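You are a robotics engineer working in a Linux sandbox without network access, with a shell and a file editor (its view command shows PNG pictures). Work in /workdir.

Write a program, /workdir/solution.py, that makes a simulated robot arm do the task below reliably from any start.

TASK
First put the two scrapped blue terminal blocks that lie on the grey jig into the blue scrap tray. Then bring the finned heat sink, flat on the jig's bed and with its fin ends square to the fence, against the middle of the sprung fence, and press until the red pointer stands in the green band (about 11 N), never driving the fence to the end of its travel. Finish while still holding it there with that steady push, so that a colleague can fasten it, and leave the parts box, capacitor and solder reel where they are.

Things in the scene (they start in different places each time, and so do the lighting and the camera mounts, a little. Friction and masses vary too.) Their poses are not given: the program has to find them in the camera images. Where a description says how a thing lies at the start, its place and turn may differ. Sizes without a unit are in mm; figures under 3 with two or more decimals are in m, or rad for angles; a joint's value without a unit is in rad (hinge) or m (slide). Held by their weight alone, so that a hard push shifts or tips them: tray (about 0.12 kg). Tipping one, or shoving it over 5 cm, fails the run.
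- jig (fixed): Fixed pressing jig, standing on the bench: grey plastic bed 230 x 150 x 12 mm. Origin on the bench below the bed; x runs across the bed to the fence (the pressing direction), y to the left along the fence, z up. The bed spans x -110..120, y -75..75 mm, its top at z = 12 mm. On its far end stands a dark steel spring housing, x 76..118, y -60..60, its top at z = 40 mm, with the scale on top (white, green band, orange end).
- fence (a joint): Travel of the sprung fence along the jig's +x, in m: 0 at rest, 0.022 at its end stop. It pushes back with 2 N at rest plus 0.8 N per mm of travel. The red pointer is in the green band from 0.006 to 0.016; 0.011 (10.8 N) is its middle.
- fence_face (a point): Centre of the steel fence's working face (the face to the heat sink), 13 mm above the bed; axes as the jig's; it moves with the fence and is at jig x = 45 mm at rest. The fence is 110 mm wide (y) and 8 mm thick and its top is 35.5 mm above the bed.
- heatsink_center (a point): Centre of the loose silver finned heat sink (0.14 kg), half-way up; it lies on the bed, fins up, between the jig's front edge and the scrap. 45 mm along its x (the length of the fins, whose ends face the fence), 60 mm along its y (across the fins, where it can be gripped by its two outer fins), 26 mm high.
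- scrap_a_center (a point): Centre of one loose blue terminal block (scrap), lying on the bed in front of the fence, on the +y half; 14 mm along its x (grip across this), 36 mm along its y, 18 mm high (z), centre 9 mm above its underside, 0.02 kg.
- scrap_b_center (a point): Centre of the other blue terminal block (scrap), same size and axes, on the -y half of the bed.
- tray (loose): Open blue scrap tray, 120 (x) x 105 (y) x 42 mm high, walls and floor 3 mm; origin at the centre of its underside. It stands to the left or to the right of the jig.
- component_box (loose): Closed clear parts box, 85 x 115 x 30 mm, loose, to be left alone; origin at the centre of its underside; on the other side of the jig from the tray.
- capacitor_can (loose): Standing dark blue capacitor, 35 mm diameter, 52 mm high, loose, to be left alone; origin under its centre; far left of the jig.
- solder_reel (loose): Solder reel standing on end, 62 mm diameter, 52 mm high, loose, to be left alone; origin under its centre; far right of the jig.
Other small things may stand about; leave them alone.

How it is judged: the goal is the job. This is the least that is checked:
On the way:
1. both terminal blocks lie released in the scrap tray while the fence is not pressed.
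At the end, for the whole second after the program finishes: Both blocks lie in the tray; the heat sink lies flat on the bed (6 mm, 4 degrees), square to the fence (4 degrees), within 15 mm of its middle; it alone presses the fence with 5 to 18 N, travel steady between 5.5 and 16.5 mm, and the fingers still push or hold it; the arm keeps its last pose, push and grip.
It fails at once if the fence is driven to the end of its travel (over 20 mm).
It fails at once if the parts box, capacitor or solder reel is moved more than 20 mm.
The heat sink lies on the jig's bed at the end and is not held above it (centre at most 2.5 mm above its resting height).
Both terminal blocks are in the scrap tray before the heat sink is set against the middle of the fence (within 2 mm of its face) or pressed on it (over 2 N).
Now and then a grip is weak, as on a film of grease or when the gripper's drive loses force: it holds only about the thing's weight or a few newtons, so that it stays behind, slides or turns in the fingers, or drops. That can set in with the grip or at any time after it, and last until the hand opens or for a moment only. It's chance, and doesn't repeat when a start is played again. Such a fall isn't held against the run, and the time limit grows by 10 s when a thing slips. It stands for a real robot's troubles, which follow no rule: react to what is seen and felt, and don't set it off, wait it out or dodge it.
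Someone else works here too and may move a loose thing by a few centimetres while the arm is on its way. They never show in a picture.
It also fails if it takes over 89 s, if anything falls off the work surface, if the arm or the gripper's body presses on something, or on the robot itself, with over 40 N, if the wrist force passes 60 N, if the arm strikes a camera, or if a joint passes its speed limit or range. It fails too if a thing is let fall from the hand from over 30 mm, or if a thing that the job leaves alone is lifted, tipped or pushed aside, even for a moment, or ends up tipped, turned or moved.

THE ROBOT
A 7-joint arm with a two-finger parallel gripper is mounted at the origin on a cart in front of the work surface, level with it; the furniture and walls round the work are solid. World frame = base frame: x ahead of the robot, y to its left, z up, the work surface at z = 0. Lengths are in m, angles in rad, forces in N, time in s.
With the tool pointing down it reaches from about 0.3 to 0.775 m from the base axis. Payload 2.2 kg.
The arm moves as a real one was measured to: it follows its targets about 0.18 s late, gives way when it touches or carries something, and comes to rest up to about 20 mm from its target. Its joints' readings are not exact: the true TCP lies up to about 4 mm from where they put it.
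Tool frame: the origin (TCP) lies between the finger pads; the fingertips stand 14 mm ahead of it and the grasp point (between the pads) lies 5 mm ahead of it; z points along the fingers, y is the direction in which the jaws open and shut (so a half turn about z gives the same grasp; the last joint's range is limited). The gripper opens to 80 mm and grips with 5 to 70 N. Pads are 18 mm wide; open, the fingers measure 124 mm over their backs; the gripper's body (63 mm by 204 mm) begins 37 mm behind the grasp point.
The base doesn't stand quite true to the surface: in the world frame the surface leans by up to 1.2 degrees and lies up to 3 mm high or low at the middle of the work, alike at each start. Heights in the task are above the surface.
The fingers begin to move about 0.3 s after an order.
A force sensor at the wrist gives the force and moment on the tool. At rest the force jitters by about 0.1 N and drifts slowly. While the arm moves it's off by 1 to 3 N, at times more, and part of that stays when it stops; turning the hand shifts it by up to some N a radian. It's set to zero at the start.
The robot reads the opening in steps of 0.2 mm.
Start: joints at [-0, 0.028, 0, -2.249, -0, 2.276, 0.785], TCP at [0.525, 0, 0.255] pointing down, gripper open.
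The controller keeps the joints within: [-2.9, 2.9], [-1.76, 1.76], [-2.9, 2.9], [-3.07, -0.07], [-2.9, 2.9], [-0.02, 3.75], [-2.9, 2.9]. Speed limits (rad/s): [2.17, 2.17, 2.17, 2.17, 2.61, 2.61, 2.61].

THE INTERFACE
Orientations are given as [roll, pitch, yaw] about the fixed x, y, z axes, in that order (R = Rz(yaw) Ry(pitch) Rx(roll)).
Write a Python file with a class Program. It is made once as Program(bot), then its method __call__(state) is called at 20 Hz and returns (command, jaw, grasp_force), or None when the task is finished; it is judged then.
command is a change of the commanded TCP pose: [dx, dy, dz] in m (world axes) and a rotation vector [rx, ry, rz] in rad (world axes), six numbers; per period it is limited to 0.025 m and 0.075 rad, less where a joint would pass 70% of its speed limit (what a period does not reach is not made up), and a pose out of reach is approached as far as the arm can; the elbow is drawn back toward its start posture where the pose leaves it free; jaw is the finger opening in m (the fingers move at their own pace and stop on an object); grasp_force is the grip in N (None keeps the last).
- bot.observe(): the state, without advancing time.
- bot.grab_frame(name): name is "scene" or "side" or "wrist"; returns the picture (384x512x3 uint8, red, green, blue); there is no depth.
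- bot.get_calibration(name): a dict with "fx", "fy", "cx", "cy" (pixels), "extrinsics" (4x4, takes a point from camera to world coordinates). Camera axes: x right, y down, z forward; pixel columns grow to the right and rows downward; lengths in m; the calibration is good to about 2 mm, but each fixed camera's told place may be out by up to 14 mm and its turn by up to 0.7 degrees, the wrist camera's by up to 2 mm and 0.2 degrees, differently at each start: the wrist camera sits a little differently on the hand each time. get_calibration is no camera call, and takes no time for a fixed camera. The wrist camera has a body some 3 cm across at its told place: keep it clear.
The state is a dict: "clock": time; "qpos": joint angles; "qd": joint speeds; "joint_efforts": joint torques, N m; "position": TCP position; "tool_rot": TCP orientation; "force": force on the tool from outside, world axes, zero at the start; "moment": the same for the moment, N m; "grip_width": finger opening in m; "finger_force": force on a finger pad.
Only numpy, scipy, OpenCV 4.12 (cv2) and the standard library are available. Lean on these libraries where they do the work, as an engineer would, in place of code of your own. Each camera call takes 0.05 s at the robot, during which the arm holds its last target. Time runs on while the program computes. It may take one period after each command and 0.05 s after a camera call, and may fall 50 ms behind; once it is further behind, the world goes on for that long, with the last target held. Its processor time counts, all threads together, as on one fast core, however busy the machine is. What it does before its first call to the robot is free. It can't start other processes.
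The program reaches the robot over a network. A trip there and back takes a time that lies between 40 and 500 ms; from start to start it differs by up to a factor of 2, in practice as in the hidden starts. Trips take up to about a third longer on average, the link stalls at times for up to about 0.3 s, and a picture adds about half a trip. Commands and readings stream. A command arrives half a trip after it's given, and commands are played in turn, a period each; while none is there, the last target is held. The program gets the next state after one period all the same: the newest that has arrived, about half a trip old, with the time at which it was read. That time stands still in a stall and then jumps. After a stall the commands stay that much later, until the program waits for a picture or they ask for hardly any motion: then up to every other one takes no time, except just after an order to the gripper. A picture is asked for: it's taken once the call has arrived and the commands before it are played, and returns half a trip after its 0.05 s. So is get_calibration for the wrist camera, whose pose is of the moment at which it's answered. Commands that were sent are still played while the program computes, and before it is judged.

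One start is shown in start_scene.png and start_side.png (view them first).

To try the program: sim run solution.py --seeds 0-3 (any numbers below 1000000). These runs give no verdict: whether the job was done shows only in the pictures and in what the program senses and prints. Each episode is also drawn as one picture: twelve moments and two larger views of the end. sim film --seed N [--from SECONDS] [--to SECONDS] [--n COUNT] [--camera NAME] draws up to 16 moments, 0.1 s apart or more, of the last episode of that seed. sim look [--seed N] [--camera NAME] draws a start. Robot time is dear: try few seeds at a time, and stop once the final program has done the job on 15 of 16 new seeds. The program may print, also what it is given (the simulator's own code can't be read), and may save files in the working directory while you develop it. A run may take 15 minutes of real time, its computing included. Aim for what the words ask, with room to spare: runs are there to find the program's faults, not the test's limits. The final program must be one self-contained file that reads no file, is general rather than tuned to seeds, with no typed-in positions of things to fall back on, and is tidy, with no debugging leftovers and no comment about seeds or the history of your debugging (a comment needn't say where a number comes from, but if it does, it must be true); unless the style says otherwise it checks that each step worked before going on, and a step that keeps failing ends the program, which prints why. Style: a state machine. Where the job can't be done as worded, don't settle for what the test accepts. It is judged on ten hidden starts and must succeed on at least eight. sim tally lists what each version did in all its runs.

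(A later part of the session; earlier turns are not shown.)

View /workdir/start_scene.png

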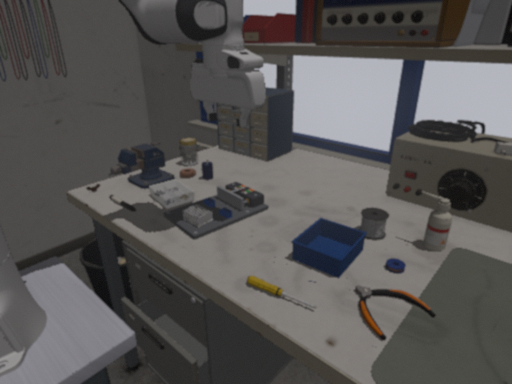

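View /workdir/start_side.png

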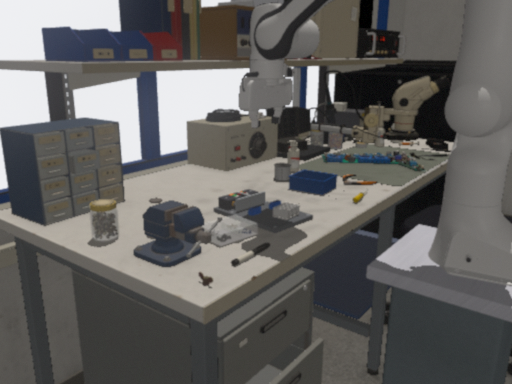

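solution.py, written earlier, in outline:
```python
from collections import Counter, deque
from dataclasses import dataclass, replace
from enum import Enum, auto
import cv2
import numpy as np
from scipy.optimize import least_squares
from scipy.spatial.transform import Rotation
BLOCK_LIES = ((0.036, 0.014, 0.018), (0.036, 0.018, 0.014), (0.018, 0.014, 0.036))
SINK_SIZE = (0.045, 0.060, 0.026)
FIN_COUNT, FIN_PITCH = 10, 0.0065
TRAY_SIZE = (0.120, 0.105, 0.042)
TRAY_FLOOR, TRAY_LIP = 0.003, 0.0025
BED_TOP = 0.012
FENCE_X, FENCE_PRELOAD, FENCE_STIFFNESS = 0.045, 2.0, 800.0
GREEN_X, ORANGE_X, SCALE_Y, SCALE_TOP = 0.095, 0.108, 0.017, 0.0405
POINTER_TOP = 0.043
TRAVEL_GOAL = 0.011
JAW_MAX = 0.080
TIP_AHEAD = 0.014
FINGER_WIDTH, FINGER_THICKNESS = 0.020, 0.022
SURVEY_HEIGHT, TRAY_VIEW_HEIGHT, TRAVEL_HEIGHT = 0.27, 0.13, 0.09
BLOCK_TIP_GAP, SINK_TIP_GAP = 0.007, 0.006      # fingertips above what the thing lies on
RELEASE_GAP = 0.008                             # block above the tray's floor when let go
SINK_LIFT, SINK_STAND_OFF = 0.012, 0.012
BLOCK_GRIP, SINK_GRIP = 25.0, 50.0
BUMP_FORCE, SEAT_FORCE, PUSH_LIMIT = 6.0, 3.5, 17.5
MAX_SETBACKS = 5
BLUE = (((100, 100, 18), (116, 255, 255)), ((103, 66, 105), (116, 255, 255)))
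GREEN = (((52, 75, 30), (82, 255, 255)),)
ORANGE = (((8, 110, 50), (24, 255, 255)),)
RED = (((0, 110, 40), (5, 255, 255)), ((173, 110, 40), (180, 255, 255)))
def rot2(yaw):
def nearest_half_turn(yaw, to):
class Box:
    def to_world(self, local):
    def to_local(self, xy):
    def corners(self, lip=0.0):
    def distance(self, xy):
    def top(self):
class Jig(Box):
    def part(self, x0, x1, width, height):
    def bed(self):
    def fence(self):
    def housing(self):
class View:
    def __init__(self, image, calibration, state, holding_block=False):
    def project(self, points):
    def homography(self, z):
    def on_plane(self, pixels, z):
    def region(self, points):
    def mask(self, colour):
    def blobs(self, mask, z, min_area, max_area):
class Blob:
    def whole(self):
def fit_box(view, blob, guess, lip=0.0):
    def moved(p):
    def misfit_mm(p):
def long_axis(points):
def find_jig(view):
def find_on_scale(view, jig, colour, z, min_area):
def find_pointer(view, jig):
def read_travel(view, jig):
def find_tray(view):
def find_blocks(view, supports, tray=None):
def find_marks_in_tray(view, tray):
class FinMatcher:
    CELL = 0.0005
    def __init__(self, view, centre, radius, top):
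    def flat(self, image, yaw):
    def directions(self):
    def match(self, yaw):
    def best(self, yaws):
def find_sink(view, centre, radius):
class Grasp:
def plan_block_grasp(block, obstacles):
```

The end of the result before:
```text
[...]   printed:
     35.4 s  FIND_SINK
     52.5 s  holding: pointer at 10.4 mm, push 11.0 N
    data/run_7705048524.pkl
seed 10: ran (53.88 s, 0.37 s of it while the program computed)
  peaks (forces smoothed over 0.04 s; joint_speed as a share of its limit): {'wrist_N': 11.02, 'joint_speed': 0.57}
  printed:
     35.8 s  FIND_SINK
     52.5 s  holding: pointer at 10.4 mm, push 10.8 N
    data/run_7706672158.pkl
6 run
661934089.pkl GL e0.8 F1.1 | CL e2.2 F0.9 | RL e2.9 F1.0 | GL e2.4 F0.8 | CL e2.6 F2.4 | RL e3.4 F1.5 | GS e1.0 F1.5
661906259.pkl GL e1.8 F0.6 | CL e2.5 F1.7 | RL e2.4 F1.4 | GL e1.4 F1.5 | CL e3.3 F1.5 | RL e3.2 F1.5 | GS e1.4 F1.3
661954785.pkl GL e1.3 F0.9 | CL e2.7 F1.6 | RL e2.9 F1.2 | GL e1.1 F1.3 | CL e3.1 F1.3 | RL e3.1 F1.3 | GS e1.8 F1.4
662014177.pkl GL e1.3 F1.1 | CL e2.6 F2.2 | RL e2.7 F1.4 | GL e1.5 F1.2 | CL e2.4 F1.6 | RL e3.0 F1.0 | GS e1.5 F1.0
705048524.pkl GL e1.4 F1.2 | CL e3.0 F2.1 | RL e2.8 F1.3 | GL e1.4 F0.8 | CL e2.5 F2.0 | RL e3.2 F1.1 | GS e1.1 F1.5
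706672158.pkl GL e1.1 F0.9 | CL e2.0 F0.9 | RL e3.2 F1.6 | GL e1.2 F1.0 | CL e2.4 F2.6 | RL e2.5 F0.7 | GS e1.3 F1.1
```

```bash
cd /workdir; cat > inj.py <<'E'

_Q=Program
class Program(_Q):
    n=0;fired=False
    def __call__(s,st):
        if s.cur=='CARRY_BLOCK' and not s.fired and s.binned==WHICH and st['position'][2]>.07 and s.tray.distance(st['position'][:2])<DIST:
            s.fired=True;s.n=10;print('inject',st['clock'])
        c=super().__call__(st)
        if s.n>0 and c is not None: s.n-=1;return c[0],(.018 if s.n>5 else c[1]),c[2]
        return c
E
i=0; for c in "0 0.10 11" "1 0.13 12" "1 0.085 13" "0 0.03 14"; do set -- $c; (cat dev.py inj.py; echo "WHICH=$1;DIST=$2") > inj_$3.py; sim run inj_$3.py --seeds $3 > o_$3.txt; cat o_$3.txt | grep -vE 'GRASP|RELEASE|HOLD|PLACE|_JIG|_TRAY'; done
```

```text
seed 11: ran (83.23 s, 1.02 s of it while the program computed)
  peaks (forces smoothed over 0.04 s; joint_speed as a share of its limit): {'wrist_N': 2.48, 'joint_speed': 0.46}
  printed:
      1.9 s  FIND_BLOCKS
      1.9 s  AIM_AT_BLOCK
      8.1 s  CARRY_BLOCK
    inject 8.9
      9.7 s  the block slipped out of the fingers
      9.7 s  FIND_BLOCKS
     11.5 s  AIM_AT_BLOCK
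     24.7 s  the block is not where it was
     24.7 s  FIND_BLOCKS
     28.0 s  AIM_AT_BLOCK
     39.0 s  the block is not where it was
     39.0 s  FIND_BLOCKS
     42.4 s  AIM_AT_BLOCK
     53.3 s  the block is not where it was
     53.3 s  FIND_BLOCKS
     57.0 s  AIM_AT_BLOCK
     67.7 s  the block is not where it was
     67.7 s  FIND_BLOCKS
     71.0 s  AIM_AT_BLOCK
     81.8 s  giving up: the block is not where it was, 5 times
     81.8 s  FAILED
    data/run_8297518280.pkl
seed 11 drawn, picture: /workdir/pics/film_13_11.png
1 run
seed 12: ran (59.85 s, 0.55 s of it while the program computed)
  peaks (forces smoothed over 0.04 s; joint_speed as a share of its limit): {'wrist_N': 11.39, 'joint_speed': 0.67}
  printed:
      1.6 s  FIND_BLOCKS
      1.6 s  AIM_AT_BLOCK
      7.6 s  CARRY_BLOCK
     15.7 s  AIM_AT_BLOCK
     22.4 s  CARRY_BLOCK
    inject 24.4083
     25.2 s  the block slipped out of the fingers
     25.2 s  FIND_BLOCKS
     26.7 s  AIM_AT_BLOCK
     32.4 s  CARRY_BLOCK
     40.9 s  FIND_SINK
     43.1 s  AIM_AT_SINK
     54.4 s  PRESS
     58.5 s  holding: pointer at 10.5 mm, push 11.0 N
     58.5 s  DONE
    data/run_8369794754.pkl
seed 12 drawn, picture: /workdir/pics/film_14_12.png
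1 run
seed 13: ran (48.87 s, 0.65 s of it while the program computed)
  peaks (forces smoothed over 0.04 s; joint_speed as a share of its limit): {'wrist_N': 11.58, 'joint_speed': 0.61}; upsets: ['tray was moved 32 mm at 2.5 s']
  printed:
      1.8 s  FIND_BLOCKS
      1.8 s  AIM_AT_BLOCK
      7.1 s  CARRY_BLOCK
     16.8 s  AIM_AT_BLOCK
     24.5 s  CARRY_BLOCK
    inject 26.8667
     27.9 s  the block slipped out of the fingers
     27.9 s  FIND_BLOCKS
     31.4 s  FIND_SINK
     33.3 s  AIM_AT_SINK
     43.2 s  PRESS
     47.5 s  holding: pointer at 10.8 mm, push 11.0 N
     47.5 s  DONE
    data/run_8422865338.pkl
seed 13 drawn, picture: /workdir/pics/film_15_13.png
1 run
seed 14: ran (49.79 s, 0.56 s of it while the program computed)
  peaks (forces smoothed over 0.04 s; joint_speed as a share of its limit): {'wrist_N': 12.13, 'joint_speed': 0.41}
  printed:
      1.6 s  FIND_BLOCKS
      1.6 s  AIM_AT_BLOCK
      8.7 s  CARRY_BLOCK
    inject 10.65
     11.5 s  the block slipped out of the fingers
     11.5 s  FIND_BLOCKS
     14.2 s  AIM_AT_BLOCK
     21.7 s  CARRY_BLOCK
     32.3 s  FIND_SINK
     34.0 s  AIM_AT_SINK
     44.1 s  PRESS
     48.4 s  holding: pointer at 10.8 mm, push 12.2 N
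     48.4 s  DONE
    data/run_8468308885.pkl
seed 14 drawn, picture: /workdir/pics/film_16_14.png
1 run
```

```bash
cd /workdir; cat > fr.py <<'E'
import pickle,sys
from solution import *
np.set_printoptions(precision=3,suppress=True,linewidth=200)
def mkview(f):
    v=View.__new__(View);v.image,v.matrix,v.eye,v.free=f[1:5];v.hsv=cv2.cvtColor(v.image,cv2.COLOR_RGB2HSV);return v
def draw(im,v,b,c,lip=0):
    if b is None: return
    cv2.polylines(im,[(v.project(b.corners(lip))*16).astype(np.int32)[4:]],True,c,1,cv2.LINE_AA,4)
if __name__=='__main__':
  O=[]
  for a in sys.argv[1:]:
    fn,t0,t1=a.split(',');L,F=pickle.load(open(f'data/run_{fn}.pkl','rb'))
    for f in F:
      if not float(t0)<=f[5]['clock']<=float(t1): continue
      v=mkview(f);im=f[1].copy();j=Jig(**f[6][0]);tr=Box(**f[6][1]);sk=Box(**f[6][2])
      if f[0]!='AIM_AT_BLOCK': tr=find_tray(v) or tr
      bl=find_blocks(v,[j.housing,sk,j.bed],tr);draw(im,v,tr,(255,255,0),TRAY_LIP)
      for b in bl: draw(im,v,b,(0,255,0))
      print(f[0],round(f[5]['clock'],1),f[5]['position'],round(f[5]['tool_rot'][2],2),[(np.r_[b.xy,b.z,b.yaw],b.size[2]) for b in bl])
      cv2.putText(im,f"{f[0]} {f[5]['clock']:.1f}",(5,20),0,.7,(255,0,255),2);O.append(im[...,::-1])
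  while len(O)%4:O.append(O[0]*0)
  cv2.imwrite('m.png',cv2.resize(np.vstack([np.hstack(O[k:k+4]) for k in range(0,len(O),4)]),None,fx=.8,fy=.8,interpolation=cv2.INTER_AREA))
E
python3 fr.py 8297518280,10,25 8369794754,25,31 8422865338,28,32 8468308885,11,15
```

View /workdir/m.png

```text
FIND_BLOCKS 11.5 [ 0.579 -0.023  0.224] 0.01 [(array([ 0.53 , -0.073,  0.012,  2.082]), 0.018), (array([ 0.589, -0.02 ,  0.012,  1.164]), 0.018)]
AIM_AT_BLOCK 14.8 [ 0.587 -0.02   0.081] -0.41 [(array([ 0.573, -0.008,  0.012,  1.253]), 0.018)]
AIM_AT_BLOCK 17.5 [ 0.57  -0.008  0.08 ] -1.89 [(array([ 0.594, -0.013,  0.012,  1.293]), 0.018), (array([ 0.533, -0.065,  0.012,  2.077]), 0.018)]
AIM_AT_BLOCK 19.8 [ 0.594 -0.012  0.079] -1.85 [(array([ 0.594, -0.013,  0.012,  1.226]), 0.014), (array([ 0.532, -0.064,  0.012,  2.087]), 0.018)]
AIM_AT_BLOCK 22.2 [ 0.591 -0.011  0.08 ] -0.36 [(array([ 0.572, -0.007,  0.012,  1.258]), 0.018)]
AIM_AT_BLOCK 24.7 [ 0.571 -0.008  0.08 ] -1.87 [(array([ 0.594, -0.014,  0.012,  1.295]), 0.018), (array([ 0.533, -0.066,  0.012,  2.079]), 0.018)]
FIND_BLOCKS 26.7 [0.512 0.078 0.223] -0.01 [(array([0.487, 0.13 , 0.   , 2.348]), 0.018)]
AIM_AT_BLOCK 28.4 [0.485 0.125 0.074] -0.79 [(array([0.483, 0.133, 0.   , 2.438]), 0.018)]
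FIND_BLOCKS 29.8 [ 0.512 -0.196  0.222] 0.01 []
FIND_BLOCKS 31.4 [ 0.486 -0.297  0.219] -0.0 [(array([ 0.567, -0.408,  0.   ,  1.608]), 0.036)]
CARRY_BLOCK 11.5 [ 0.491 -0.247  0.134] -1.65 []
FIND_BLOCKS 14.2 [ 0.519 -0.156  0.221] -0.01 [(array([ 0.505, -0.02 ,  0.012,  1.506]), 0.018)]
```

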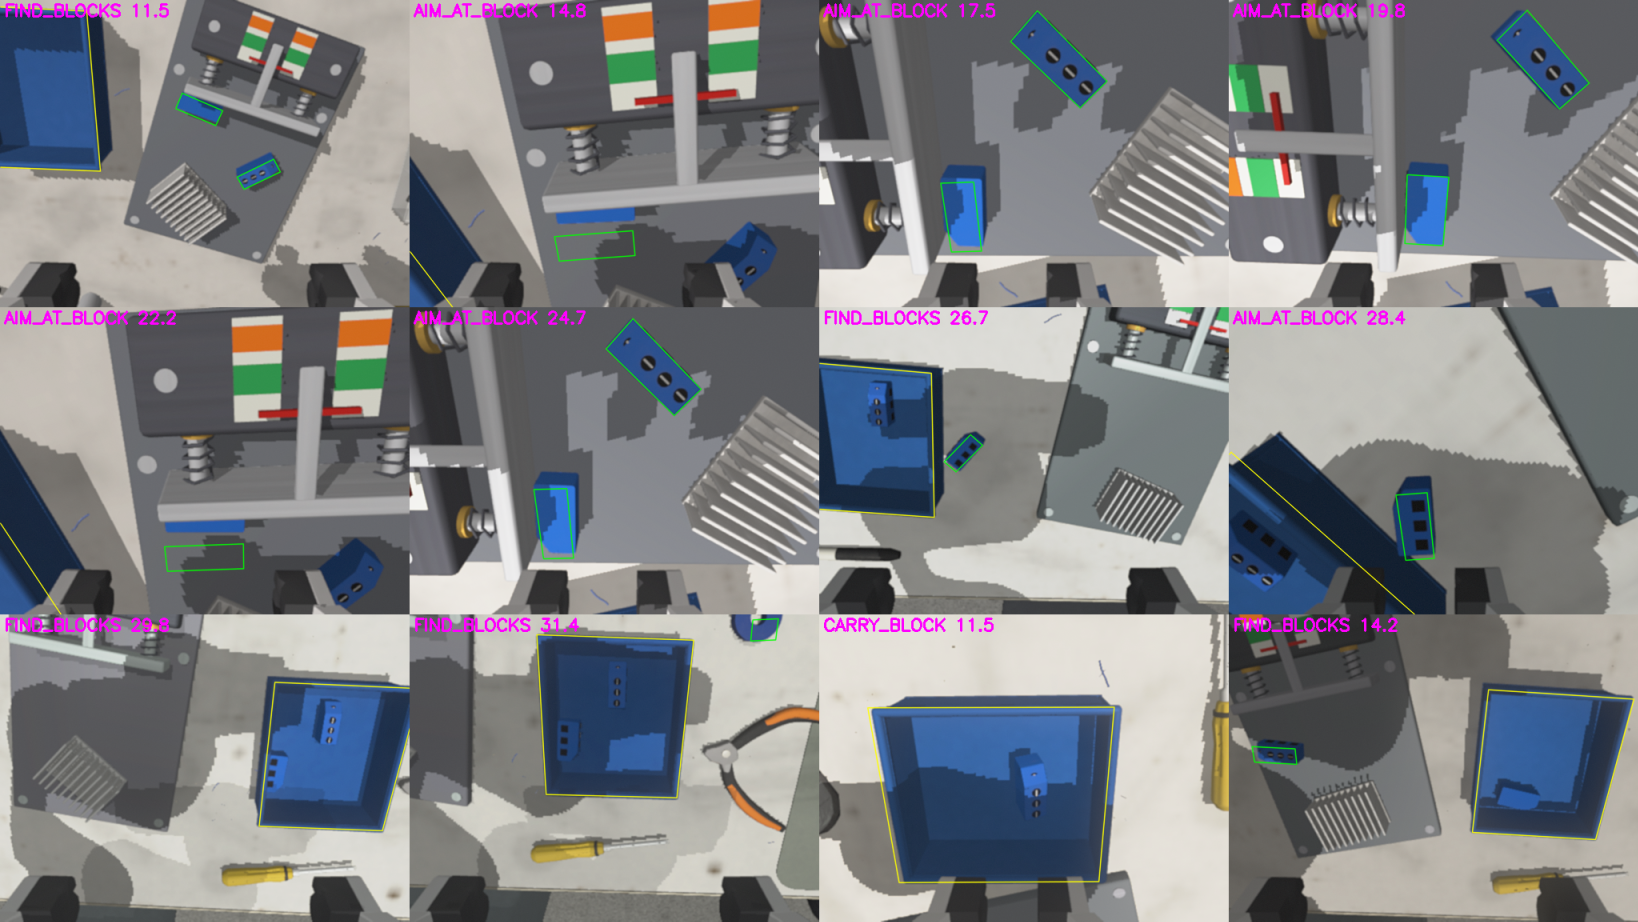

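```bash
cd /workdir; cat > hue.py <<'E'
from fr import *
import glob
A=[]
for fn in sorted(glob.glob('data/run_*.pkl')):
  L,F=pickle.load(open(fn,'rb'));j=Jig(**F[3][6][0])
  for f in F:
    v=mkview(f);m=v.mask(BLUE)
    for b in v.blobs(m,.024,200e-6,2000e-6):
      k=cv2.fillPoly(np.zeros_like(m),[b.outline],255)&m;h=v.hsv[k>0];d=j.bed.distance(b.centre)
      r=[h[:,0].mean(),np.median(h[:,1]),b.area*1e6,len(b.edge)/len(b.outline)]
      if d<0.005: A.append(r)
      elif r[3]>.55: print(fn[-8:],f[0],b.centre,np.array(r))
    if f[0] in('FIND_BLOCKS','RELEASE_BLOCK','CARRY_BLOCK') and fn[-8:-4] in('8885','5338','7799','8524'):
      t=find_tray(v)
      if t: print('    marks',fn[-8:],f[0],(t.to_local(find_marks_in_tray(v,t))*1e3).round().tolist())
A=np.array(A);print(np.percentile(A,[0,2,50,98,100],axis=0));print(np.percentile(A[A[:,3]==1],[0,2,50,98,100],axis=0))
E
python3 hue.py
```

```text
7799.pkl AIM_AT_BLOCK [ 0.491 -0.233] [ 107.347  142.    1210.566    0.565]
7799.pkl CARRY_BLOCK [ 0.576 -0.399] [112.645 138.    750.06    0.608]
    marks 7799.pkl CARRY_BLOCK []
7799.pkl CARRY_BLOCK [ 0.577 -0.39 ] [112.813 136.    432.26    0.764]
    marks 7799.pkl CARRY_BLOCK []
7799.pkl RELEASE_BLOCK [ 0.578 -0.385] [112.724 138.    223.209   0.641]
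    marks 7799.pkl RELEASE_BLOCK [[-39.0, 2.0], [-31.0, 2.0], [-22.0, 2.0]]
    marks 7799.pkl CARRY_BLOCK [[-28.0, 2.0], [-37.0, 2.0], [-19.0, 2.0]]
    marks 7799.pkl RELEASE_BLOCK [[-39.0, -4.0], [37.0, -2.0], [-30.0, -4.0], [-21.0, -4.0], [28.0, -2.0], [19.0, -2.0]]
7800.pkl FIND_TRAY [0.658 0.191] [113.199 113.    861.302   0.673]
6259.pkl CARRY_BLOCK [0.664 0.184] [113.957 120.    729.716   0.698]
6259.pkl RELEASE_BLOCK [0.659 0.183] [113.763 121.    289.704   0.652]
4177.pkl FIND_JIG [0.676 0.19 ] [ 113.862  111.    1548.127    0.904]
8524.pkl FIND_JIG [ 0.492 -0.191] [ 108.825  118.    1154.466    0.598]
    marks 8524.pkl CARRY_BLOCK [[-38.0, -54.0]]
    marks 8524.pkl CARRY_BLOCK [[-44.0, 50.0]]
8524.pkl RELEASE_BLOCK [ 0.554 -0.236] [110.35   81.    439.777   1.   ]
    marks 8524.pkl RELEASE_BLOCK [[-39.0, -53.0], [-29.0, 2.0], [-38.0, 2.0]]
    marks 8524.pkl CARRY_BLOCK [[-56.0, -51.0], [33.0, 2.0], [42.0, 2.0], [25.0, 2.0], [-47.0, -51.0], [-64.0, -51.0]]
    marks 8524.pkl RELEASE_BLOCK [[-28.0, -4.0], [43.0, 3.0], [26.0, 2.0], [34.0, 3.0], [-19.0, -4.0], [-37.0, -5.0]]
8524.pkl FIND_SINK [ 0.476 -0.209] [ 108.457  130.    1517.126    0.57 ]
2158.pkl FIND_JIG [0.624 0.092] [ 113.09   111.    1576.355    1.   ]
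2158.pkl RELEASE_BLOCK [0.616 0.093] [ 113.357  111.    1706.615    0.865]
2158.pkl CARRY_BLOCK [0.618 0.097] [ 113.415  111.    1109.502    0.795]
2158.pkl RELEASE_BLOCK [0.62  0.104] [113.153 112.    742.582   0.691]
2158.pkl FIND_SINK [0.625 0.085] [ 112.987  113.    1106.102    0.772]
4754.pkl FIND_BLOCKS [0.491 0.127] [108.735 189.    635.43    1.   ]
    marks 5338.pkl CARRY_BLOCK []
5338.pkl CARRY_BLOCK [ 0.578 -0.396] [112.315 139.    664.669   0.675]
    marks 5338.pkl CARRY_BLOCK []
5338.pkl RELEASE_BLOCK [ 0.579 -0.39 ] [112.347 140.    396.767   0.728]
    marks 5338.pkl RELEASE_BLOCK [[-29.0, 2.0], [-12.0, 2.0], [-20.0, 2.0]]
    marks 5338.pkl FIND_BLOCKS [[30.0, -2.0], [12.0, -2.0], [21.0, -2.0]]
5338.pkl FIND_BLOCKS [ 0.568 -0.406] [112.436 139.    483.452   0.693]
    marks 5338.pkl FIND_BLOCKS [[33.0, -43.0], [22.0, -42.0], [12.0, -42.0], [-20.0, 2.0], [-29.0, 2.0], [-11.0, 2.0]]
    marks 8885.pkl CARRY_BLOCK [[24.0, -4.0], [24.0, -12.0], [24.0, -20.0]]
    marks 8885.pkl FIND_BLOCKS [[22.0, -57.0], [1.0, -58.0], [15.0, -58.0], [-4.0, -58.0], [9.0, -58.0], [-66.0, 13.0]]
    marks 8885.pkl CARRY_BLOCK []
    marks 8885.pkl RELEASE_BLOCK [[-21.0, 3.0], [-12.0, 4.0], [-29.0, 3.0]]
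[[107.705 130.    212.635   0.511]
 [108.127 147.    219.208   0.708]
 [108.977 174.    653.404   1.   ]
 [110.33  196.    819.627   1.   ]
 [110.551 197.    830.302   1.   ]]
[[107.904 130.    215.997   1.   ]
 [108.141 147.    219.374   1.   ]
 [109.049 174.    648.242   1.   ]
 [110.337 196.36  820.618   1.   ]
 [110.551 197.    830.302   1.   ]]
```

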